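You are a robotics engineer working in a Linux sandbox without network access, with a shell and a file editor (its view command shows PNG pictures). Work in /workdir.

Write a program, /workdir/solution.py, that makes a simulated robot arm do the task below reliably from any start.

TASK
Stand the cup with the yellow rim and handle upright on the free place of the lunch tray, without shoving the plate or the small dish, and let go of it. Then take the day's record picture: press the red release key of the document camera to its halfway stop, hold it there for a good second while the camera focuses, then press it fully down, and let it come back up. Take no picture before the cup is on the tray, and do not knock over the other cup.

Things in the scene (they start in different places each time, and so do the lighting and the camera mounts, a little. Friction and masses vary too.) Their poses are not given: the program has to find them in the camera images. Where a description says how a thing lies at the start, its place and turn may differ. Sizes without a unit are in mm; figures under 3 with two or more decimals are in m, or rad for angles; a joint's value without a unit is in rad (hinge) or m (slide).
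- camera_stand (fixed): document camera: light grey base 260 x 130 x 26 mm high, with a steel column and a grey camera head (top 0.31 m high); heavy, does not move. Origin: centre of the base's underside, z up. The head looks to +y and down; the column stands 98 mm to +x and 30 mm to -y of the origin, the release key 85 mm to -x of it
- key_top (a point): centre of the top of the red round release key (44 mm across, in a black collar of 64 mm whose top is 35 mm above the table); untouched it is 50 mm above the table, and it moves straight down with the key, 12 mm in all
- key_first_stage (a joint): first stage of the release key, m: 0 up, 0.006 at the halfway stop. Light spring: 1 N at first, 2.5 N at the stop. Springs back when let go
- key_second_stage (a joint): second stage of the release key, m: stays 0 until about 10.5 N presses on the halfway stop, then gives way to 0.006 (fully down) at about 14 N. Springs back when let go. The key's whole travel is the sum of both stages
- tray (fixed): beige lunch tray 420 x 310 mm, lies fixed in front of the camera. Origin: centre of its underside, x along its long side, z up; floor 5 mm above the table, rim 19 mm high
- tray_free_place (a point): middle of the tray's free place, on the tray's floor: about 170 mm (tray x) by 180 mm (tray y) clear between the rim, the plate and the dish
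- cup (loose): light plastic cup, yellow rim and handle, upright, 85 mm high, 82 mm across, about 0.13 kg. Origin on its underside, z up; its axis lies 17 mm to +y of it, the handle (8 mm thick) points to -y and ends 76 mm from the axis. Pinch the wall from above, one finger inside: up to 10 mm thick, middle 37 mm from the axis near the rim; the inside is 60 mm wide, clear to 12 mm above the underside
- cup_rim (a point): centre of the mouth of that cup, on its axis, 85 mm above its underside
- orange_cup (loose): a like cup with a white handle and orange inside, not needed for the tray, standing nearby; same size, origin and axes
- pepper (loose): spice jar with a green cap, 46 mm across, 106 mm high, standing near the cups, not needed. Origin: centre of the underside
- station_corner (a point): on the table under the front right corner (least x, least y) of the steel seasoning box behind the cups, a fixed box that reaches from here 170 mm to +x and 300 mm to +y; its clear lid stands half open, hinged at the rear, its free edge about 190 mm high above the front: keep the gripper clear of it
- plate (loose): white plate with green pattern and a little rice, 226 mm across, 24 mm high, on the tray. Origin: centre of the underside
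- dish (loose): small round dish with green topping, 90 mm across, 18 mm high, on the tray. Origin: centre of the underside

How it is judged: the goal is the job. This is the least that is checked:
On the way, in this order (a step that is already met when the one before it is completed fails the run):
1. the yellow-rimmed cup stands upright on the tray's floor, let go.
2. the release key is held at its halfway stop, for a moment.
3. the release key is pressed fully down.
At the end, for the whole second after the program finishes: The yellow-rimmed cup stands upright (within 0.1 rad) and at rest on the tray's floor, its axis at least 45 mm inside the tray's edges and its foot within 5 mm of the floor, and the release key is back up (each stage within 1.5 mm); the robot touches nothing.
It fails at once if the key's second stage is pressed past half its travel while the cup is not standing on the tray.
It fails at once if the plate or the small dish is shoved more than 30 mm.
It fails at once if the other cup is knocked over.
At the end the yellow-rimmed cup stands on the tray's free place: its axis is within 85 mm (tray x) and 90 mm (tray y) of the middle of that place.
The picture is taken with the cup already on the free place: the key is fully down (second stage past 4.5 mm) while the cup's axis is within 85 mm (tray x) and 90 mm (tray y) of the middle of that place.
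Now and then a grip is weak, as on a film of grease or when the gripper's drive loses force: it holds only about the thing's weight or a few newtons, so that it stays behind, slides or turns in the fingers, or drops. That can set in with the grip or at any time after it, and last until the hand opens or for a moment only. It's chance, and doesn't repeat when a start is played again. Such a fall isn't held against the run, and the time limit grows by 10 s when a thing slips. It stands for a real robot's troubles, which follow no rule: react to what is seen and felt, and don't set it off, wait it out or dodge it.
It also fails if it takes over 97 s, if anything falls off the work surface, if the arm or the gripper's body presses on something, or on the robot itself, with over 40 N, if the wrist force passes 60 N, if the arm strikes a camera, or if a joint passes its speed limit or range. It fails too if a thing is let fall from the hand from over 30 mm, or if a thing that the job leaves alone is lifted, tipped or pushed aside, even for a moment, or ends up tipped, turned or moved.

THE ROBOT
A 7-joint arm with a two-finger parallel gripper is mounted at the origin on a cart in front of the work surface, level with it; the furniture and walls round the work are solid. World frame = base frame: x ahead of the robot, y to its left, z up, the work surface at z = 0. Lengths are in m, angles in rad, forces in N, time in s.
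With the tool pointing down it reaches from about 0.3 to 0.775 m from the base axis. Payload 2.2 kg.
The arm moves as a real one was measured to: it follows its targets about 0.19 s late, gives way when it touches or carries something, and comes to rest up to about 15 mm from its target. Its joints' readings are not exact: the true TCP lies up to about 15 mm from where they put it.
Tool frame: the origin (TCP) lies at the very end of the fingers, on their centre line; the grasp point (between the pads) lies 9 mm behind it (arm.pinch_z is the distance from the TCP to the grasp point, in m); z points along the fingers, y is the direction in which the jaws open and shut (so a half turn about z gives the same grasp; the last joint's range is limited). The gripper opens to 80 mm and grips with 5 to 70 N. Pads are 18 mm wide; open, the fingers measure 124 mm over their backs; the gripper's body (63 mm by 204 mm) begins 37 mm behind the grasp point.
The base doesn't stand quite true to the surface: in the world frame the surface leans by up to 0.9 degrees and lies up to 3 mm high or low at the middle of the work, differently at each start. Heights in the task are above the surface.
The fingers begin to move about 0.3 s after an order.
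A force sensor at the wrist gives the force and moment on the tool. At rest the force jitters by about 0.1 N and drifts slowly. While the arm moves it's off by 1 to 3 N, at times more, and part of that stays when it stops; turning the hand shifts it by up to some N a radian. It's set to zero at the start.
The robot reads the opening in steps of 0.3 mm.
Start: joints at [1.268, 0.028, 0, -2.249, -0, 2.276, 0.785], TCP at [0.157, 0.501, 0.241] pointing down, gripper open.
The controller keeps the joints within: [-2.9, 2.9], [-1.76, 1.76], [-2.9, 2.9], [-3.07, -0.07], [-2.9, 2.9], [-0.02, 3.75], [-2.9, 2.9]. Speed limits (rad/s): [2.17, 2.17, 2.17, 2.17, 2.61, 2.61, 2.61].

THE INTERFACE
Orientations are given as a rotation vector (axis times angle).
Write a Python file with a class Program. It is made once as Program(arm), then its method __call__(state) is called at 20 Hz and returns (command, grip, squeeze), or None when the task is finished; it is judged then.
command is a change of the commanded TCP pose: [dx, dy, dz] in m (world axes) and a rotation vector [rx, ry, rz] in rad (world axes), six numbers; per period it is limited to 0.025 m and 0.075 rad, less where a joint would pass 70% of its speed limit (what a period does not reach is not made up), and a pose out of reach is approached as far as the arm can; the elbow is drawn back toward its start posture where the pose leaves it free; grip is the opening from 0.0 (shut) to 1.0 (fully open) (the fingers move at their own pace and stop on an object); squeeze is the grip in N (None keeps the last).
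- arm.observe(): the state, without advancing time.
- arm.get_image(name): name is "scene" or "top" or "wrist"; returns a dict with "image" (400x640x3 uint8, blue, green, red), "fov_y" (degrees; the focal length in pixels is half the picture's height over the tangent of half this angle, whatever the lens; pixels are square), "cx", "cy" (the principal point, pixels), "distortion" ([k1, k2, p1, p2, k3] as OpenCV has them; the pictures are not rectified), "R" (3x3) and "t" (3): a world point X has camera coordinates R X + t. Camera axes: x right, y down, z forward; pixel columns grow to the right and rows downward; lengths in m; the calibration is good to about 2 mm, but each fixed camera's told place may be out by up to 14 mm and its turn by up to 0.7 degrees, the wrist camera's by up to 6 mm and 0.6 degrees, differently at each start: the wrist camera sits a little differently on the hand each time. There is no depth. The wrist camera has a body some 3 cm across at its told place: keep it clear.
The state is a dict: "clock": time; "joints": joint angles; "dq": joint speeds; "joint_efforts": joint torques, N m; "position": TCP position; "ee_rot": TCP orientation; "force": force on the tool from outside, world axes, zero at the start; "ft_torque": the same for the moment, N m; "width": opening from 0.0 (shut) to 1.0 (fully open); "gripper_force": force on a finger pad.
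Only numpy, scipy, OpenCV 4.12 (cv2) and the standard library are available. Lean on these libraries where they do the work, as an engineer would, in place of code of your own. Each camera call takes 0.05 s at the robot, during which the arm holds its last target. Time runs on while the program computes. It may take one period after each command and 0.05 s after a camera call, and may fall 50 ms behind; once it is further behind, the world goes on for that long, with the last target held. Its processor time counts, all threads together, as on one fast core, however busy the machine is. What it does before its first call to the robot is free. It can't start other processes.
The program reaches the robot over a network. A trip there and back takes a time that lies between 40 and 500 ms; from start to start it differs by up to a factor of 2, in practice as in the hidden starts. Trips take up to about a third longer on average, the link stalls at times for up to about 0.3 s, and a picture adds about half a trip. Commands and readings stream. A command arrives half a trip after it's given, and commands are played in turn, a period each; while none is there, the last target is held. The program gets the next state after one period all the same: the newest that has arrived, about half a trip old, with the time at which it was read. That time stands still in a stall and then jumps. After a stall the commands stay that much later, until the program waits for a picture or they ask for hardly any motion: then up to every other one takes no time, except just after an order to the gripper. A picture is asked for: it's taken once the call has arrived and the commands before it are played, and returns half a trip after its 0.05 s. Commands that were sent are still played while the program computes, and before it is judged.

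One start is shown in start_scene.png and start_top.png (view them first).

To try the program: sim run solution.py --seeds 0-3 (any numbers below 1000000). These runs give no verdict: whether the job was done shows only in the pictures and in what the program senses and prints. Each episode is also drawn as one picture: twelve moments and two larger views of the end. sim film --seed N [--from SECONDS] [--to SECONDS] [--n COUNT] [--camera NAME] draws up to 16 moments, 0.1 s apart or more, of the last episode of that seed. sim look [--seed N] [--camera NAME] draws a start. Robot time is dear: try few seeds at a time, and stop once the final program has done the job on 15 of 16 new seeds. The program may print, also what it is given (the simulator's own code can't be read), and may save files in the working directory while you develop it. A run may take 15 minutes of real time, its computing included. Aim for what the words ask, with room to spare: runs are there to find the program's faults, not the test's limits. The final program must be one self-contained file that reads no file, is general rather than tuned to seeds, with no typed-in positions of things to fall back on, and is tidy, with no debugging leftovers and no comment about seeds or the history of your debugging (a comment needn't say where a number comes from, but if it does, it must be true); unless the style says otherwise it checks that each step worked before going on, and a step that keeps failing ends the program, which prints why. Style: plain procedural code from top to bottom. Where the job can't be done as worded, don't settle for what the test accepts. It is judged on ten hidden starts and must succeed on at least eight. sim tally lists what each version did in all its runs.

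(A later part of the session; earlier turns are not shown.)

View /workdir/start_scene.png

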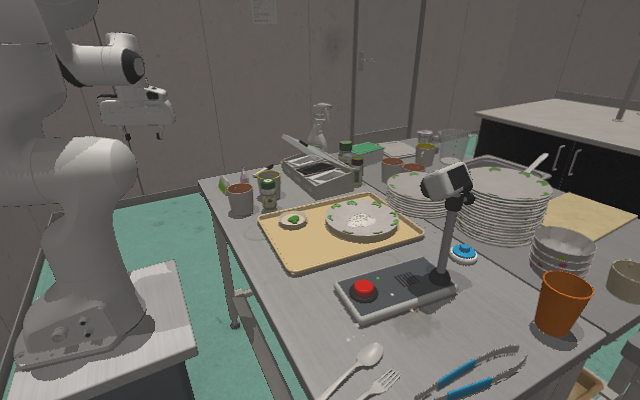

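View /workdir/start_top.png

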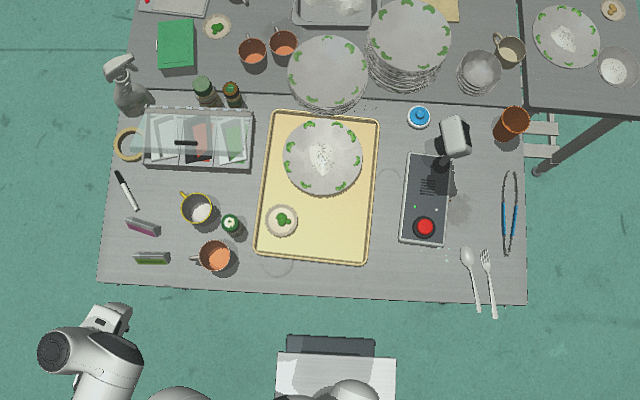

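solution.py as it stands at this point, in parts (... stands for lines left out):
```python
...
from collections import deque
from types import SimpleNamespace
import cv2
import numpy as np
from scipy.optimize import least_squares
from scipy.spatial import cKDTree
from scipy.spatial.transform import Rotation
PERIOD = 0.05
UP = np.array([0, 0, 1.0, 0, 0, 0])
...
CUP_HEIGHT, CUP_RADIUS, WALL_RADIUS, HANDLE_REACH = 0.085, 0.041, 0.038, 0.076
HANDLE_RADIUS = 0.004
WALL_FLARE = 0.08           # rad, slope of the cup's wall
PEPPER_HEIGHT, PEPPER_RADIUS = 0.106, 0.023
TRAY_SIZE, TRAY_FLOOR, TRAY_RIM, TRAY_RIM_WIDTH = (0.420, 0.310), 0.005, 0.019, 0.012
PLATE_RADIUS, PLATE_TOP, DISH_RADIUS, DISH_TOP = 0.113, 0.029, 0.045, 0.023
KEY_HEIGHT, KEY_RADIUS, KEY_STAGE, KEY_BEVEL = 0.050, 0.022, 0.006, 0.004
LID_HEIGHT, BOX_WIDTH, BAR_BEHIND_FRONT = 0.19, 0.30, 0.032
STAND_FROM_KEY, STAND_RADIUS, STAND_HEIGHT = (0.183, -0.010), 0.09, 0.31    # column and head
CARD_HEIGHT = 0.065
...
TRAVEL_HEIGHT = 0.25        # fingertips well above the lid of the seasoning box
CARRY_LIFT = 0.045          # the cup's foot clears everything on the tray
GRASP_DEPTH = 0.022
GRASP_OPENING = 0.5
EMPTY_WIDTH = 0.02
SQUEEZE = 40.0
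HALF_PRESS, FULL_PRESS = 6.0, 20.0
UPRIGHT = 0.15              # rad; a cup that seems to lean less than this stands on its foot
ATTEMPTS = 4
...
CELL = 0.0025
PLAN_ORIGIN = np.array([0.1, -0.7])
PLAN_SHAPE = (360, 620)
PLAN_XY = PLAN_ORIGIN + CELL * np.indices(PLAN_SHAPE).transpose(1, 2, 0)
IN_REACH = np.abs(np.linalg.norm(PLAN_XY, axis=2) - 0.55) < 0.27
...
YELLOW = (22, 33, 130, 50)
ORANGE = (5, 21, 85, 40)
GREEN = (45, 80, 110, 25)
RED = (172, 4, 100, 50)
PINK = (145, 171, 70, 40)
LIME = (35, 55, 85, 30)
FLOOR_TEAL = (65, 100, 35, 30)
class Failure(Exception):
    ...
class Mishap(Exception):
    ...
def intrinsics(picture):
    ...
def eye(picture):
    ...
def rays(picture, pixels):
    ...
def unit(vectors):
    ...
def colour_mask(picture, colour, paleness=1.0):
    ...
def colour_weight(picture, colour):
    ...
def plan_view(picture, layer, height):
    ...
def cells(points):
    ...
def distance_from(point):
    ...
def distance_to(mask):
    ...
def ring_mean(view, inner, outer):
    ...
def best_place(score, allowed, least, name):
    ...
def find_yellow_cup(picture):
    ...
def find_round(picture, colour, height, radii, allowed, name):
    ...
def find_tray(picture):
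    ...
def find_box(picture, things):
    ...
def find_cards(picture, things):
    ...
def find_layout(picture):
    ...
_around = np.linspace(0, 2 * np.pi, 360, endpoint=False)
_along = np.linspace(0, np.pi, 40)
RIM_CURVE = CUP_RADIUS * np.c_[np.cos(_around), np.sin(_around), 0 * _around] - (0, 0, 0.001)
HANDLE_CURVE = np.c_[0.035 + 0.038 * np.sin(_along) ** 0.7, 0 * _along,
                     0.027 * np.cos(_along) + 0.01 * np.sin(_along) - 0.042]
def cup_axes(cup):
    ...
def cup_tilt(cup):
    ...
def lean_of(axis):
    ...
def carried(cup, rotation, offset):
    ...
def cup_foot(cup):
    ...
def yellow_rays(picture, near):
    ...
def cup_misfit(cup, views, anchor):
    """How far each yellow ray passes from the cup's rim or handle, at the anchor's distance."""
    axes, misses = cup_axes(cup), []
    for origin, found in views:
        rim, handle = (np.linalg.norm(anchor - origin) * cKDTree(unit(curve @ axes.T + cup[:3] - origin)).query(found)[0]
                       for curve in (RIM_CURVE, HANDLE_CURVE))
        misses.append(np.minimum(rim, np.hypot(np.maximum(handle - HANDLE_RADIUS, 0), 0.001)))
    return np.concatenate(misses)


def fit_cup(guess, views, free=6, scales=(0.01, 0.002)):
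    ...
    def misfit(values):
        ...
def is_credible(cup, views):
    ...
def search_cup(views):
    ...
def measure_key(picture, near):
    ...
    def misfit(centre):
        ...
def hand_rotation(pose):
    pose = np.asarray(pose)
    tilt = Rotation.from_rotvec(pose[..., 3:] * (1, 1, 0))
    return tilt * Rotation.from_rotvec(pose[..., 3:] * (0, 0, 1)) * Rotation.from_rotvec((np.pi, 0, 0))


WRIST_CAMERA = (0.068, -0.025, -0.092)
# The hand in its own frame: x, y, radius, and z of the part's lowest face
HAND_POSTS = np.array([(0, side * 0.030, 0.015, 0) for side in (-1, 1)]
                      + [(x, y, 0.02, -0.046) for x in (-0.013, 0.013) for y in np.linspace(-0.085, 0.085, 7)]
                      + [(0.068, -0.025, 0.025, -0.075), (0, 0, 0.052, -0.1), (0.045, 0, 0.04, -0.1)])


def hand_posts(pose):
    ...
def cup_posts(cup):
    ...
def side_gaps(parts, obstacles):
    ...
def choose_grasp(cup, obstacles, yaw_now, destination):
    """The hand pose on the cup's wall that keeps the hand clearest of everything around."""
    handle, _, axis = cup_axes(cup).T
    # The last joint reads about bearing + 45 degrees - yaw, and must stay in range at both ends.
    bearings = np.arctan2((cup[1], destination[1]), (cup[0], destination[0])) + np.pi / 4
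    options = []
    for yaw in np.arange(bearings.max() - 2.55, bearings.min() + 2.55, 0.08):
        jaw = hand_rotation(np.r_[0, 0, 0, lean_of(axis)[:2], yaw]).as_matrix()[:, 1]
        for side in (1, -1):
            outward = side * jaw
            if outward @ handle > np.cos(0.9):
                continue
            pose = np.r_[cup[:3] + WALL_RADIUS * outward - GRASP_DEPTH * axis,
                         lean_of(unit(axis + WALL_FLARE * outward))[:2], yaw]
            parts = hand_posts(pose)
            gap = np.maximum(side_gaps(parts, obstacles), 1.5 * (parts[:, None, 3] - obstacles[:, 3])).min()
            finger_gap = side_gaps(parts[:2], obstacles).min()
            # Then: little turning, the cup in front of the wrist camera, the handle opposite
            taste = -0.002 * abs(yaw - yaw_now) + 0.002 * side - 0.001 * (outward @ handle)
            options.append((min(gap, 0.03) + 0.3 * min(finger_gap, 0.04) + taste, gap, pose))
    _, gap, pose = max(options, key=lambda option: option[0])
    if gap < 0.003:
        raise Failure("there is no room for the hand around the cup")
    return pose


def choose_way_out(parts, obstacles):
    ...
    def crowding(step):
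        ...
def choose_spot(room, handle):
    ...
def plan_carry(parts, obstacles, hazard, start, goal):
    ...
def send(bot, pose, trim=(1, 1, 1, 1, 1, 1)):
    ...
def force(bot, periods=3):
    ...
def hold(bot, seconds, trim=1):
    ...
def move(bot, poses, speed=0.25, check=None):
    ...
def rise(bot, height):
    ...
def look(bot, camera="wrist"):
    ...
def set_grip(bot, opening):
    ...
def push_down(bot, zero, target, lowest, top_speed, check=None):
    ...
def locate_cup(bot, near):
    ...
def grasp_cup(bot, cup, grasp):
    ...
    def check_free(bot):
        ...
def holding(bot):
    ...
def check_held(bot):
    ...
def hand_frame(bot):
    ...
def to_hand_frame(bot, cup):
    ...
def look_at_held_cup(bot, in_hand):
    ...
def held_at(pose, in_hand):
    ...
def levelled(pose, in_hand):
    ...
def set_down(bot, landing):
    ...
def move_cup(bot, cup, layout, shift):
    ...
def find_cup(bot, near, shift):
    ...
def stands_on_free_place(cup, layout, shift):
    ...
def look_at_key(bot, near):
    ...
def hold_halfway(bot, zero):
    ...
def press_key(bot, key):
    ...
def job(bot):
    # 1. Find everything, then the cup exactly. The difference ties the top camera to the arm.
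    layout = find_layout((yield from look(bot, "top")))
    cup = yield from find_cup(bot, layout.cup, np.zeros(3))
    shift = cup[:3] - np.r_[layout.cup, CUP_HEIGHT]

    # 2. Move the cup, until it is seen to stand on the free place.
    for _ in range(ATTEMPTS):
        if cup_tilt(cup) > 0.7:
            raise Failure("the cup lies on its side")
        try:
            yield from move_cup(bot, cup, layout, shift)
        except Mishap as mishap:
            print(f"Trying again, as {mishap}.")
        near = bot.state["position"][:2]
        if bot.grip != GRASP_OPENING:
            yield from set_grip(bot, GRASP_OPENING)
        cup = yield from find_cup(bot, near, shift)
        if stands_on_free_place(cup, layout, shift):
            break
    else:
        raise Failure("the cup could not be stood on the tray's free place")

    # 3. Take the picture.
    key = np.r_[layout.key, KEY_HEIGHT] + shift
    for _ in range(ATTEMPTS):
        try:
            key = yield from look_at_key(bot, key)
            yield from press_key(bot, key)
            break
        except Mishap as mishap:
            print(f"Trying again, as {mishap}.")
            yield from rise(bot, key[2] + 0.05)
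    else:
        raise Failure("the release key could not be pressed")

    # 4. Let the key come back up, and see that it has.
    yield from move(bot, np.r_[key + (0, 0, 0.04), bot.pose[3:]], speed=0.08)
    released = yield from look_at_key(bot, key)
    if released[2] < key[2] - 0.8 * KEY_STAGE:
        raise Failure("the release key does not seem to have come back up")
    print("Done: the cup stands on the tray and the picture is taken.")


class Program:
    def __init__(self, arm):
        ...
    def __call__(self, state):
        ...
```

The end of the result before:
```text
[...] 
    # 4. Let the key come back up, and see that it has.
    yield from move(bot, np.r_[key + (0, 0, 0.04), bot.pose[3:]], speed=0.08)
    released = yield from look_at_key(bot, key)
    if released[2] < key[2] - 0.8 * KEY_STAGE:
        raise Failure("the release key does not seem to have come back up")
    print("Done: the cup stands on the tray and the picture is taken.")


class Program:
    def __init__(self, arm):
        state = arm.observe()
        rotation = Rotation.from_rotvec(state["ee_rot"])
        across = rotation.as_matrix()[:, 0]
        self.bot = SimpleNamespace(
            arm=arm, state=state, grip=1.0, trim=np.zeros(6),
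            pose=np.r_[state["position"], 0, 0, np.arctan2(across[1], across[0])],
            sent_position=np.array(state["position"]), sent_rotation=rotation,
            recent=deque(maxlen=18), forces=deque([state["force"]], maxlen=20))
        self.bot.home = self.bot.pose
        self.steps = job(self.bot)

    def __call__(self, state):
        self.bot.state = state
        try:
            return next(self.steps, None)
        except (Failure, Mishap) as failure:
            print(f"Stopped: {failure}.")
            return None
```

```bash
cd /workdir; python3 - <<'E'
s=open('solution.py').read()
def rep(a,b):
    global s
    assert s.count(a)==1,(a,s.count(a)); s=s.replace(a,b)
rep("    if gap < 0.003:","    if gap < 0:")
rep('"the cup lies on its side"','"the cup has fallen on its side, where its wall cannot be pinched from above"')
rep('''        rim, handle = (np.linalg.norm(anchor - origin) * cKDTree(unit(curve @ axes.T + cup[:3] - origin)).query(found)[0]
''','''        distance = np.linalg.norm(anchor - origin)
        rim, handle = (distance * cKDTree(unit(curve @ axes.T + cup[:3] - origin)).query(found)[0]
''')
rep("[(0.068, -0.025, 0.025, -0.075),","[(*WRIST_CAMERA[:2], 0.025, -0.075),")
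rep("# The hand in its own frame: x, y, radius, and z of the part's lowest face","# The hand in its own frame (fingers, body, camera, wrist): x, y, radius, z of the lowest face")
open('solution.py','w').write(s)
E
awk 'length>120' solution.py; sed -n 272,505p solution.py; sim run solution.py --seeds 1000-1007
```

```text
    return cup[:3] - CUP_HEIGHT * cup_axes(cup)[:, 2]


def yellow_rays(picture, near):
    """The camera's place and a sample of its rays to the purest yellow around a point."""
    mask = cv2.medianBlur(colour_mask(picture, YELLOW, paleness=0.7), 3) > 0
    if mask.sum() >= 200:
        found = rays(picture, np.argwhere(mask)[:, ::-1])
        saturation = cv2.cvtColor(picture["image"], cv2.COLOR_BGR2HSV)[mask, 1]
        saturation[np.linalg.norm(np.cross(found, near - eye(picture)), axis=1) > 0.16] = 0
        purest = np.sort(saturation)[-200]
        if purest > 0.85 * YELLOW[2]:
            return eye(picture), np.random.default_rng(0).permutation(found[saturation > 0.75 * purest])[:400]
    raise Mishap("the wrist camera does not show the cup")


def cup_misfit(cup, views, anchor):
    """How far each yellow ray passes from the cup's rim or handle, at the anchor's distance."""
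    axes, misses = cup_axes(cup), []
    for origin, found in views:
        distance = np.linalg.norm(anchor - origin)
        rim, handle = (distance * cKDTree(unit(curve @ axes.T + cup[:3] - origin)).query(found)[0]
                       for curve in (RIM_CURVE, HANDLE_CURVE))
        misses.append(np.minimum(rim, np.hypot(np.maximum(handle - HANDLE_RADIUS, 0), 0.001)))
    return np.concatenate(misses)


def fit_cup(guess, views, free=6, scales=(0.01, 0.002)):
    """Refine the first `free` numbers of a cup pose; also give the share of rays explained.
    The second camera's place may give a little, as the joint readings are not exact."""
    def misfit(values):
        slack = np.r_[0, 0, 0, values[free:]].reshape(-1, 3)
        eased = [(origin + give, found) for (origin, found), give in zip(views, slack)]
        return np.r_[cup_misfit(np.r_[values[:free], guess[free:]], eased, guess[:3]), 0.5 * values[free:]]

    values = np.r_[guess[:free], np.zeros(3 * len(views) - 3)]
    sizes = np.r_[([0.04] * 3 + [1] * 3)[:free], np.full(len(values) - free, 0.01)]
    for scale in scales:
        values = least_squares(misfit, values, loss="cauchy", f_scale=scale, x_scale=sizes, max_nfev=12, ftol=1e-4).x
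    return np.r_[values[:free], guess[free:]], np.mean(misfit(values) < 0.003)


def is_credible(cup, views):
    """Whether the cup rests at about the table's height and much of its rim is seen."""
    tilt = cup_tilt(cup)
    lowest = cup[2] - CUP_HEIGHT * max(np.cos(tilt), 0) - CUP_RADIUS * np.sin(tilt)
    rim = RIM_CURVE @ cup_axes(cup).T + cup[:3]
    seen = [np.mean(cKDTree(found).query(unit(rim - origin))[0] < 0.015) for origin, found in views]
    return -0.035 < lowest < 0.055 and min(seen) > 0.4


def search_cup(views):
    """The cup's pose from two views, whichever way it stands or lies."""
    across = [np.eye(3) - np.outer(*[unit(found.mean(0))] * 2) for _, found in views]
    middle = np.linalg.solve(sum(across), sum(a @ origin for a, (origin, _) in zip(across, views)))
    few = [(origin, found[:80]) for origin, found in views]
    turns = np.linspace(0, 2 * np.pi, 12, endpoint=False)
    for tilt, headings, tries in ((0, [0], 2), (0.45, turns[::2], 3), (np.pi / 2, turns, 5)):
        guesses = []
        for heading in headings:
            for turn in turns:
                rotation = Rotation.from_euler("ZYZ", (heading, tilt, turn))
                guesses.append(np.r_[middle - rotation.apply((0.015, 0, -0.008)), rotation.as_rotvec()])
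        guesses.sort(key=lambda guess: cup_misfit(guess, few, middle).mean())
        rough, _ = max((fit_cup(guess, few) for guess in guesses[:tries]), key=lambda fit: fit[1])
        cup, explained = fit_cup(rough, views)
        if explained > 0.8 and is_credible(cup, views):
            if cup_tilt(cup) < UPRIGHT:
                cup[3:] = 0, 0, np.arctan2(cup_axes(cup)[1, 0], cup_axes(cup)[0, 0])
            return cup
    raise Mishap("the yellow in the wrist pictures does not fit the cup")


def measure_key(picture, near):
    """Centre of the key's top, from its red outline seen from straight above."""
    outlines, _ = cv2.findContours(colour_mask(picture, RED), cv2.RETR_EXTERNAL, cv2.CHAIN_APPROX_NONE)
    outline = max(outlines, key=cv2.contourArea, default=())
    if len(outline) < 80:
        raise Mishap("the wrist camera does not show the release key")
    found, origin = rays(picture, outline), eye(picture)

    def misfit(centre):
        points = origin + found * (centre[2] - origin[2]) / found[:, 2:]
        return np.linalg.norm(points - centre, axis=1) - KEY_RADIUS

    middle = found.mean(0)
    fit = least_squares(misfit, origin + middle * (near[2] - origin[2]) / middle[2], loss="soft_l1", f_scale=0.001)
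    if np.abs(fit.fun).mean() > 0.002 or np.linalg.norm(fit.x - near) > 0.06:
        raise Mishap("the red patch in the wrist picture does not fit the release key")
    return fit.x + (0, 0, KEY_BEVEL)


# ---------------------------------------------------------------- planning

def hand_rotation(pose):
    pose = np.asarray(pose)
    tilt = Rotation.from_rotvec(pose[..., 3:] * (1, 1, 0))
    return tilt * Rotation.from_rotvec(pose[..., 3:] * (0, 0, 1)) * Rotation.from_rotvec((np.pi, 0, 0))


WRIST_CAMERA = (0.068, -0.025, -0.092)
# The hand in its own frame (fingers, body, camera, wrist): x, y, radius, z of the lowest face
HAND_POSTS = np.array([(0, side * 0.030, 0.015, 0) for side in (-1, 1)]
                      + [(x, y, 0.02, -0.046) for x in (-0.013, 0.013) for y in np.linspace(-0.085, 0.085, 7)]
                      + [(*WRIST_CAMERA[:2], 0.025, -0.075), (0, 0, 0.052, -0.1), (0.045, 0, 0.04, -0.1)])


def hand_posts(pose):
    points = pose[:3] + hand_rotation(pose).apply(HAND_POSTS[:, [0, 1, 3]])
    return np.c_[points[:, :2], HAND_POSTS[:, 2], points[:, 2]]


def cup_posts(cup):
    handle = cup_axes(cup)[:2, 0]
    foot = cup_foot(cup)[2]
    return np.array([(*cup[:2], CUP_RADIUS, foot),
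                     (*(cup[:2] + 0.052 * handle), 0.008, foot + 0.012),
                     (*(cup[:2] + (HANDLE_REACH - 0.008) * handle), 0.008, foot + 0.015)])


def side_gaps(parts, obstacles):
    apart = np.linalg.norm(parts[:, None, :2] - obstacles[:, :2], axis=2)
    return apart - parts[:, None, 2] - obstacles[:, 2]


def choose_grasp(cup, obstacles, yaw_now, destination):
    """The hand pose on the cup's wall that keeps the hand clearest of everything around."""
    handle, _, axis = cup_axes(cup).T
    # The last joint reads about bearing + 45 degrees - yaw, and must stay in range at both ends.
    bearings = np.arctan2((cup[1], destination[1]), (cup[0], destination[0])) + np.pi / 4
    options = []
    for yaw in np.arange(bearings.max() - 2.55, bearings.min() + 2.55, 0.08):
        jaw = hand_rotation(np.r_[0, 0, 0, lean_of(axis)[:2], yaw]).as_matrix()[:, 1]
        for side in (1, -1):
            outward = side * jaw
            if outward @ handle > np.cos(0.9):
                continue
            pose = np.r_[cup[:3] + WALL_RADIUS * outward - GRASP_DEPTH * axis,
                         lean_of(unit(axis + WALL_FLARE * outward))[:2], yaw]
            parts = hand_posts(pose)
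            gap = np.maximum(side_gaps(parts, obstacles), 1.5 * (parts[:, None, 3] - obstacles[:, 3])).min()
            finger_gap = side_gaps(parts[:2], obstacles).min()
            # Then: little turning, the cup in front of the wrist camera, the handle opposite
            taste = -0.002 * abs(yaw - yaw_now) + 0.002 * side - 0.001 * (outward @ handle)
            options.append((min(gap, 0.03) + 0.3 * min(finger_gap, 0.04) + taste, gap, pose))
    _, gap, pose = max(options, key=lambda option: option[0])
    if gap < 0:
        raise Failure("there is no room for the hand around the cup")
    return pose


def choose_way_out(parts, obstacles):
    """A small sideways step, as part of a pose, that eases the cup away from close neighbours."""
    steps = np.r_[0, 0.01 * np.exp(1j * np.linspace(0, 2 * np.pi, 16, endpoint=False))]
    steps = np.c_[steps.real, steps.imag, np.zeros((len(steps), 4))]
    alongside = parts[:, None, 3] < obstacles[:, 3] + 0.01

    def crowding(step):
        gaps = np.maximum(side_gaps(parts + step[:4], obstacles), -0.003)
        return np.exp(-gaps / 0.01).max(axis=0, where=alongside, initial=0).sum() + 3 * np.linalg.norm(step)

    return min(steps, key=crowding)


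def choose_spot(room, handle):
    """Where the cup's axis has the most room on the tray, its handle included."""
    tip = room[cells(PLAN_XY + HANDLE_REACH * handle)]
    return PLAN_XY[np.unravel_index(np.argmax(np.minimum(room - CUP_RADIUS, tip + 0.005)), PLAN_SHAPE)]


def plan_carry(parts, obstacles, hazard, start, goal):
    """The held cup's way from start to goal: shift in x and y, and height of its foot.

    The way is the cheapest of many smooth curves. It goes round obstacles where there is room
    and over them where not, and keeps the cup low and over clear ground, in case it slips.
    """
    step = 0.01
    low, high = np.minimum(goal - start, 0) - 0.16, np.maximum(goal - start, 0) + 0.16
    grid = np.stack(np.meshgrid(*map(np.arange, low, high, (step, step)), indexing="ij"), axis=2)
    lift = np.full(grid.shape[:2], CARRY_LIFT)
    crowding = np.zeros(grid.shape[:2])
    margins = np.clip(side_gaps(parts, obstacles) - 0.008, 0.004, 0.025)
    for i, j in np.ndindex(margins.shape):
        over = obstacles[j, 3] + 0.025 - (parts[i, 3] - parts[0, 3])
        if over > CARRY_LIFT:
            gap = np.linalg.norm(grid + parts[i, :2] - obstacles[j, :2], axis=2) - parts[i, 2] - obstacles[j, 2]
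            lift = np.maximum(lift, over * (gap < margins[i, j]))
            crowding = np.maximum(crowding, np.clip(1 - gap / 0.04, 0, 1))

    u = np.linspace(0, 1, 80)[:, None]
    first, second = np.random.default_rng(0).uniform(low, high, (2, 3000, 1, 2))
    curves = 3 * u * (1 - u) ** 2 * first + 3 * u ** 2 * (1 - u) * second + u ** 3 * (goal - start)
    index = tuple(np.minimum(np.rint((curves - low) / step).astype(int), np.subtract(lift.shape, 1)).T)
    lifts = np.maximum.accumulate(lift[index].T[:, ::-1], axis=1)[:, ::-1]
    lengths = np.linalg.norm(np.gradient(curves, axis=1), axis=2)
    costs = lengths * (1 + 2 * crowding[index].T + hazard[cells(start + curves)] + 60 * (lifts - CARRY_LIFT))
    best = np.argmin(costs.sum(1) + 3 * lifts[:, 0])
    way = np.c_[curves[best], lifts[best]]
    for i in range(1, len(way)):
        way[i, 2] = max(way[i, 2], way[i - 1, 2] - lengths[best, i])
    return way


# ---------------------------------------------------------------- motion

def send(bot, pose, trim=(1, 1, 1, 1, 1, 1)):
    """One period. Friction makes the arm miss its target, so a slow integrator trims the chosen
    axes; it compares with the nearest recent pose, as the readings come late."""
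    bot.pose = np.array(pose)
    bot.recent.append(bot.pose)
    recent = np.array(bot.recent)
    turn = hand_rotation(recent) * Rotation.from_rotvec(bot.state["ee_rot"]).inv()
    errors = np.c_[recent[:, :3] - bot.state["position"], turn.as_rotvec()]
    error = errors[np.argmin(np.linalg.norm(errors * (1, 1, 1, 0.2, 0.2, 0.2), axis=1))]
    limit = np.repeat((0.02, 0.06), 3)
    bot.trim = np.clip(bot.trim + 0.9 * PERIOD * error * trim, -limit, limit)

    position = bot.pose[:3] + bot.trim[:3]
    rotation = Rotation.from_rotvec(bot.trim[3:]) * hand_rotation(bot.pose)
    command = np.r_[position - bot.sent_position, (rotation * bot.sent_rotation.inv()).as_rotvec()]
    bot.sent_position, bot.sent_rotation = position, rotation
    yield command, bot.grip, SQUEEZE
    bot.forces.append(bot.state["force"])


def force(bot, periods=3):
    return np.mean(list(bot.forces)[-periods:], axis=0)


def hold(bot, seconds, trim=1):
    for _ in range(round(seconds / PERIOD)):
        yield from send(bot, bot.pose, trim)


seed 1000: ran (45.62 s, 0.67 s of it while the program computed)
  peaks (forces smoothed over 0.04 s; joint_speed as a share of its limit): {'wrist_N': 23.94, 'joint_speed': 0.48}
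  printed:
    Done: the cup stands on the tray and the picture is taken.
seed 1001: ran (43.74 s, 0.87 s of it while the program computed)
  peaks (forces smoothed over 0.04 s; joint_speed as a share of its limit): {'wrist_N': 22.72, 'joint_speed': 0.27}
  printed:
    Done: the cup stands on the tray and the picture is taken.
seed 1002: ran (46.13 s, 0.81 s of it while the program computed)
  peaks (forces smoothed over 0.04 s; joint_speed as a share of its limit): {'wrist_N': 23.97, 'joint_speed': 0.43}
  printed:
    Done: the cup stands on the tray and the picture is taken.
seed 1003: ran (47.93 s, 0.92 s of it while the program computed)
  peaks (forces smoothed over 0.04 s; joint_speed as a share of its limit): {'wrist_N': 23.24, 'joint_speed': 0.41}
  printed:
    Done: the cup stands on the tray and the picture is taken.
seed 1004: ran (46.55 s, 0.95 s of it while the program computed)
  peaks (forces smoothed over 0.04 s; joint_speed as a share of its limit): {'wrist_N': 23.52, 'joint_speed': 0.25}
  printed:
    Done: the cup stands on the tray and the picture is taken.
seed 1005: ran (47.56 s, 0.64 s of it while the program computed)
  peaks (forces smoothed over 0.04 s; joint_speed as a share of its limit): {'wrist_N': 24.67, 'joint_speed': 0.34}
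  printed:
    Done: the cup stands on the tray and the picture is taken.
seed 1006: ran (48.13 s, 0.68 s of it while the program computed)
  peaks (forces smoothed over 0.04 s; joint_speed as a share of its limit): {'wrist_N': 24.34, 'joint_speed': 0.37}
  printed:
    Done: the cup stands on the tray and the picture is taken.
seed 1007: ran (46.59 s, 0.7 s of it while the program computed)
  peaks (forces smoothed over 0.04 s; joint_speed as a share of its limit): {'wrist_N': 23.16, 'joint_speed': 0.51}
  printed:
    Done: the cup stands on the tray and the picture is taken.
seed 1000 drawn, picture: /workdir/pics/film_33_1000.png
seed 1001 drawn, picture: /workdir/pics/film_33_1001.png
seed 1002 drawn, picture: /workdir/pics/film_33_1002.png
seed 1003 drawn, picture: /workdir/pics/film_33_1003.png
seed 1004 drawn, picture: /workdir/pics/film_33_1004.png
seed 1005 drawn, picture: /workdir/pics/film_33_1005.png
seed 1006 drawn, picture: /workdir/pics/film_33_1006.png
seed 1007 drawn, picture: /workdir/pics/film_33_1007.png
8 run
```

```bash
cd /workdir; sim run solution.py --seeds 1008-1015 | grep -v -e drawn -e printed; for s in $(seq 1000 1015); do f=$(sim film --seed $s --n 2 --camera top | awk '{print $2}'); cp $f looks/se_$s.png; done; python3 -c "
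import cv2; print(cv2.imread('looks/se_1000.png').shape)"; sim tally
```

View /workdir/looks/se_1000.png

```text
seed 1008: ran (46.77 s, 0.85 s of it while the program computed)
  peaks (forces smoothed over 0.04 s; joint_speed as a share of its limit): {'wrist_N': 24.2, 'joint_speed': 0.38}
    Done: the cup stands on the tray and the picture is taken.
seed 1009: ran (45.42 s, 0.8 s of it while the program computed)
  peaks (forces smoothed over 0.04 s; joint_speed as a share of its limit): {'wrist_N': 23.21, 'joint_speed': 0.43}
    Done: the cup stands on the tray and the picture is taken.
seed 1010: ran (62.83 s, 1.0 s of it while the program computed)
  peaks (forces smoothed over 0.04 s; joint_speed as a share of its limit): {'wrist_N': 23.56, 'joint_speed': 0.35}
    Trying again, as the cup slid in the fingers.
    Done: the cup stands on the tray and the picture is taken.
seed 1011: ran (49.62 s, 0.82 s of it while the program computed)
  peaks (forces smoothed over 0.04 s; joint_speed as a share of its limit): {'wrist_N': 24.47, 'joint_speed': 0.44}
    Done: the cup stands on the tray and the picture is taken.
seed 1012: ran (46.48 s, 0.75 s of it while the program computed)
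  peaks (forces smoothed over 0.04 s; joint_speed as a share of its limit): {'wrist_N': 23.95, 'joint_speed': 0.3}
    Done: the cup stands on the tray and the picture is taken.
seed 1013: ran (63.68 s, 1.43 s of it while the program computed)
  peaks (forces smoothed over 0.04 s; joint_speed as a share of its limit): {'wrist_N': 23.28, 'joint_speed': 0.51}
    Trying again, as the cup slipped out of the fingers.
    Done: the cup stands on the tray and the picture is taken.
seed 1014: ran (45.83 s, 0.86 s of it while the program computed)
  peaks (forces smoothed over 0.04 s; joint_speed as a share of its limit): {'wrist_N': 23.9, 'joint_speed': 0.38}
    Done: the cup stands on the tray and the picture is taken.
seed 1015: ran (45.3 s, 0.69 s of it while the program computed)
  peaks (forces smoothed over 0.04 s; joint_speed as a share of its limit): {'wrist_N': 22.87, 'joint_speed': 0.3}
    Done: the cup stands on the tray and the picture is taken.
8 run
(450, 1200, 3)
version 1, probe.py: 1 runs, on seeds 0; peak wrist force 1 N, highest fall 0 mm, largest shift of a thing to be left alone 0 mm
version 2, dev.py: 1 runs, on seeds 0; peak wrist force 24 N, highest fall 0 mm, largest shift of a thing to be left alone 0 mm
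version 3, dev.py: 4 runs, on seeds 1-4; peak wrist force 42 N, highest fall 0 mm, largest shift of a thing to be left alone 0 mm
version 4, dev.py: 8 runs, on seeds 3,5-11; peak wrist force 25 N, highest fall 0 mm, largest shift of a thing to be left alone 0 mm
version 5, inj.py: 3 runs, on seeds 12-14; peak wrist force 23 N, highest fall 29 mm, largest shift of a thing to be left alone 0 mm
version 6, dev.py: 8 runs, on seeds 200-207; peak wrist force 25 N, highest fall 0 mm, largest shift of a thing to be left alone 0 mm
version 7, solution.py as it stands: 16 runs, on seeds 1000-1015; peak wrist force 25 N, highest fall 0 mm, largest shift of a thing to be left alone 0 mm
```

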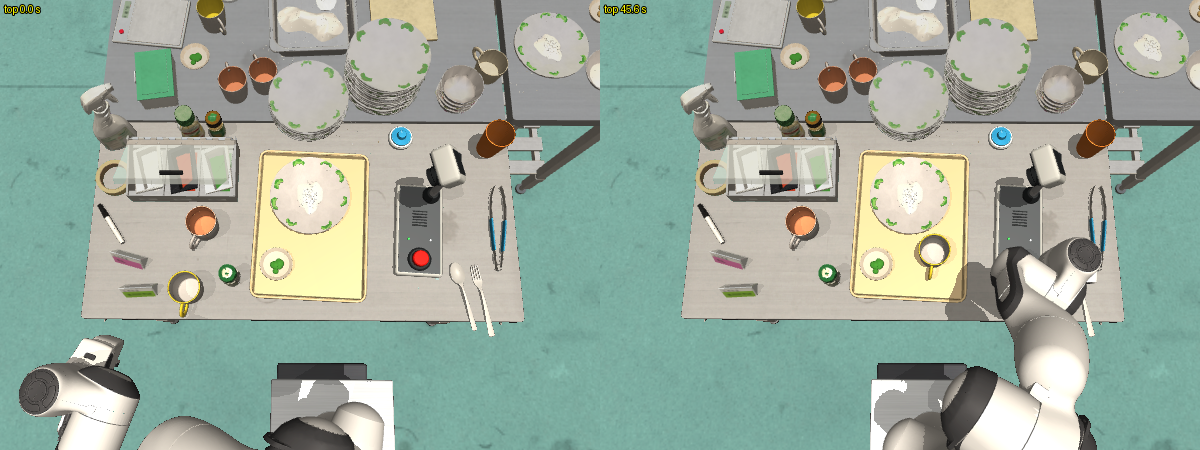

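```bash
cd /workdir; python3 -c "
import cv2,numpy as np
o=[]
for s in range(1000,1016):
    im=cv2.imread(f'looks/se_{s}.png'); a,b=im[110:350,80:420],im[110:350,680:1020]
    d=cv2.resize(np.clip(cv2.absdiff(a,b).astype(int)*3,0,255).astype(np.uint8),(170,120)); c=np.zeros((240,170,3),np.uint8); c[60:180]=d; cv2.putText(c,str(s),(5,30),0,.8,(255,255,255),2); o.append(np.hstack([b,c]))
cv2.imwrite('m.png',np.vstack([np.hstack(o[i:i+4]) for i in range(0,16,4)]))"
a=$(sim film --seed 1010 --from 11 --to 19 --n 8 --camera wrist | awk '{print $2}'); b=$(sim film --seed 1013 --from 11.5 --to 20 --n 8 --camera wrist| awk '{print $2}'); python3 -c "
import cv2,numpy as np
cv2.imwrite('m2.png',np.vstack([cv2.imread('$a'),cv2.imread('$b')]))"
```

View /workdir/m.png

View /workdir/m2.png

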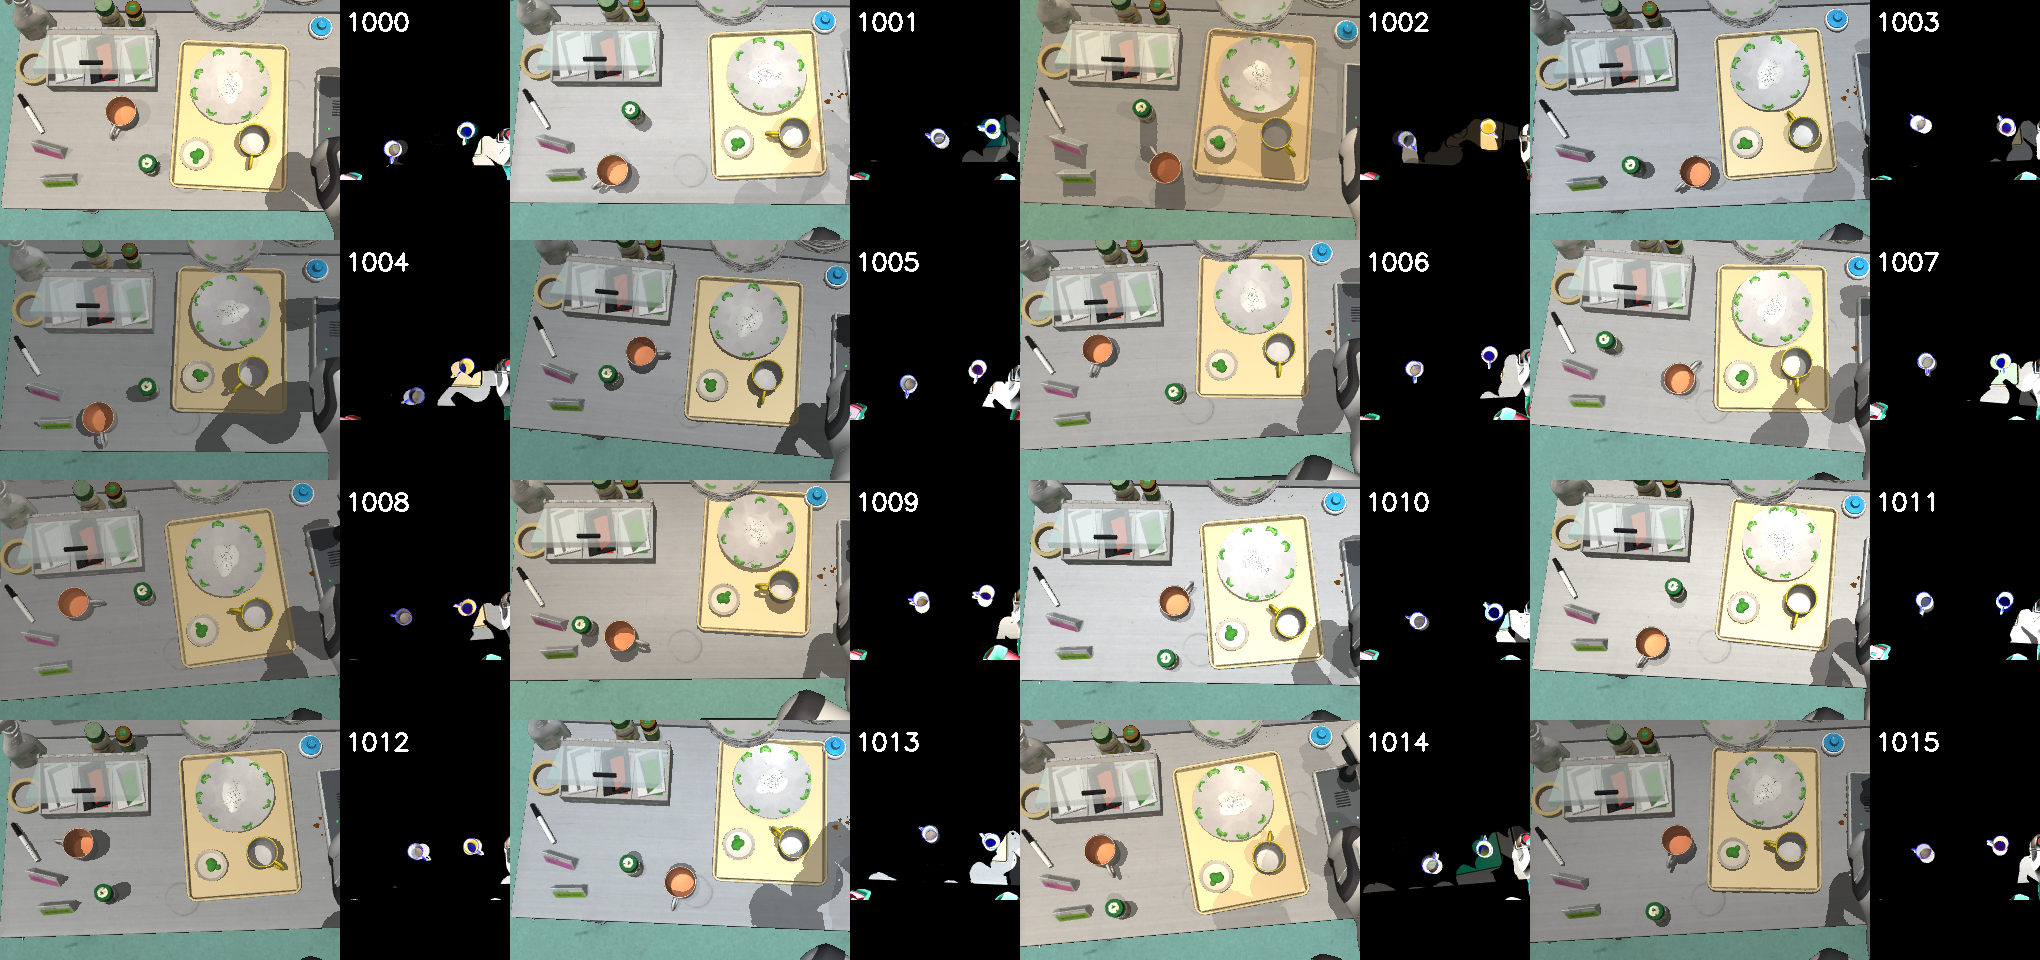

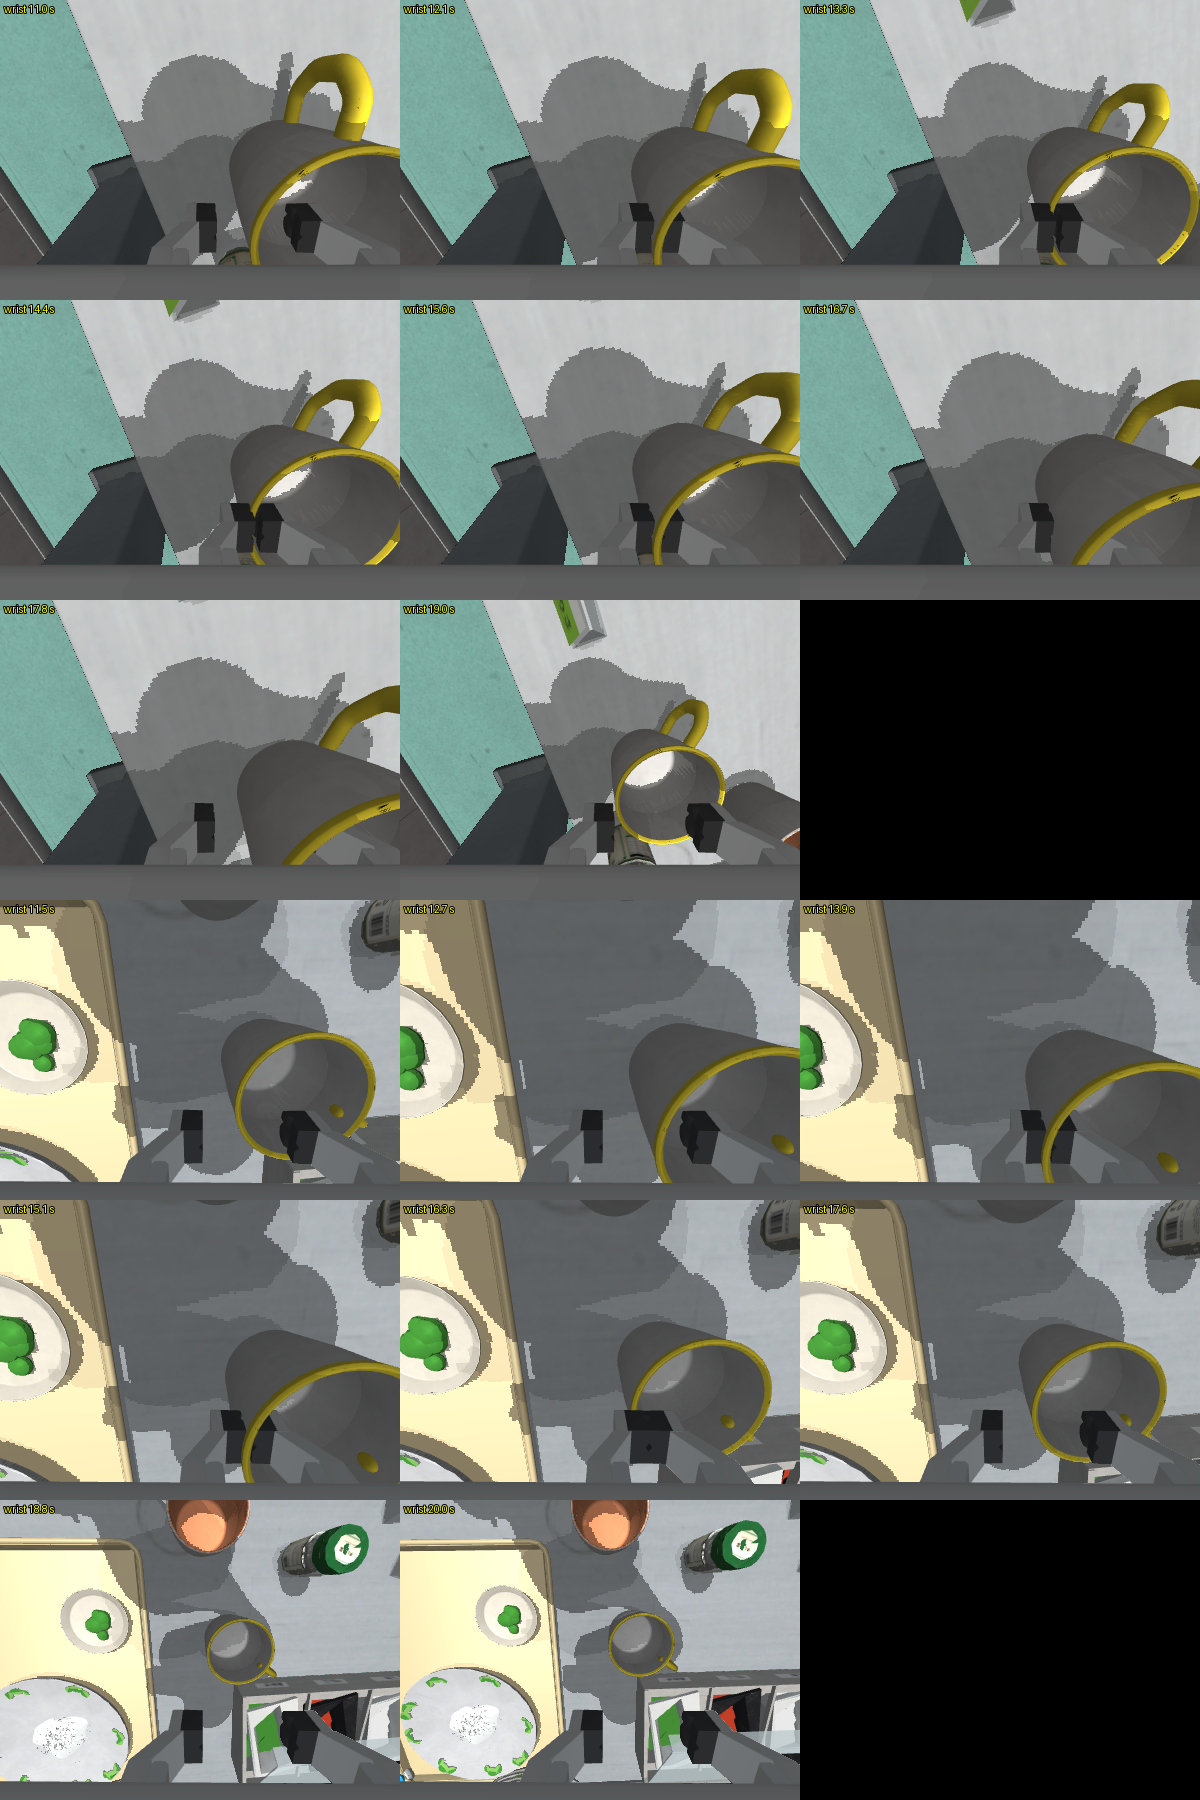

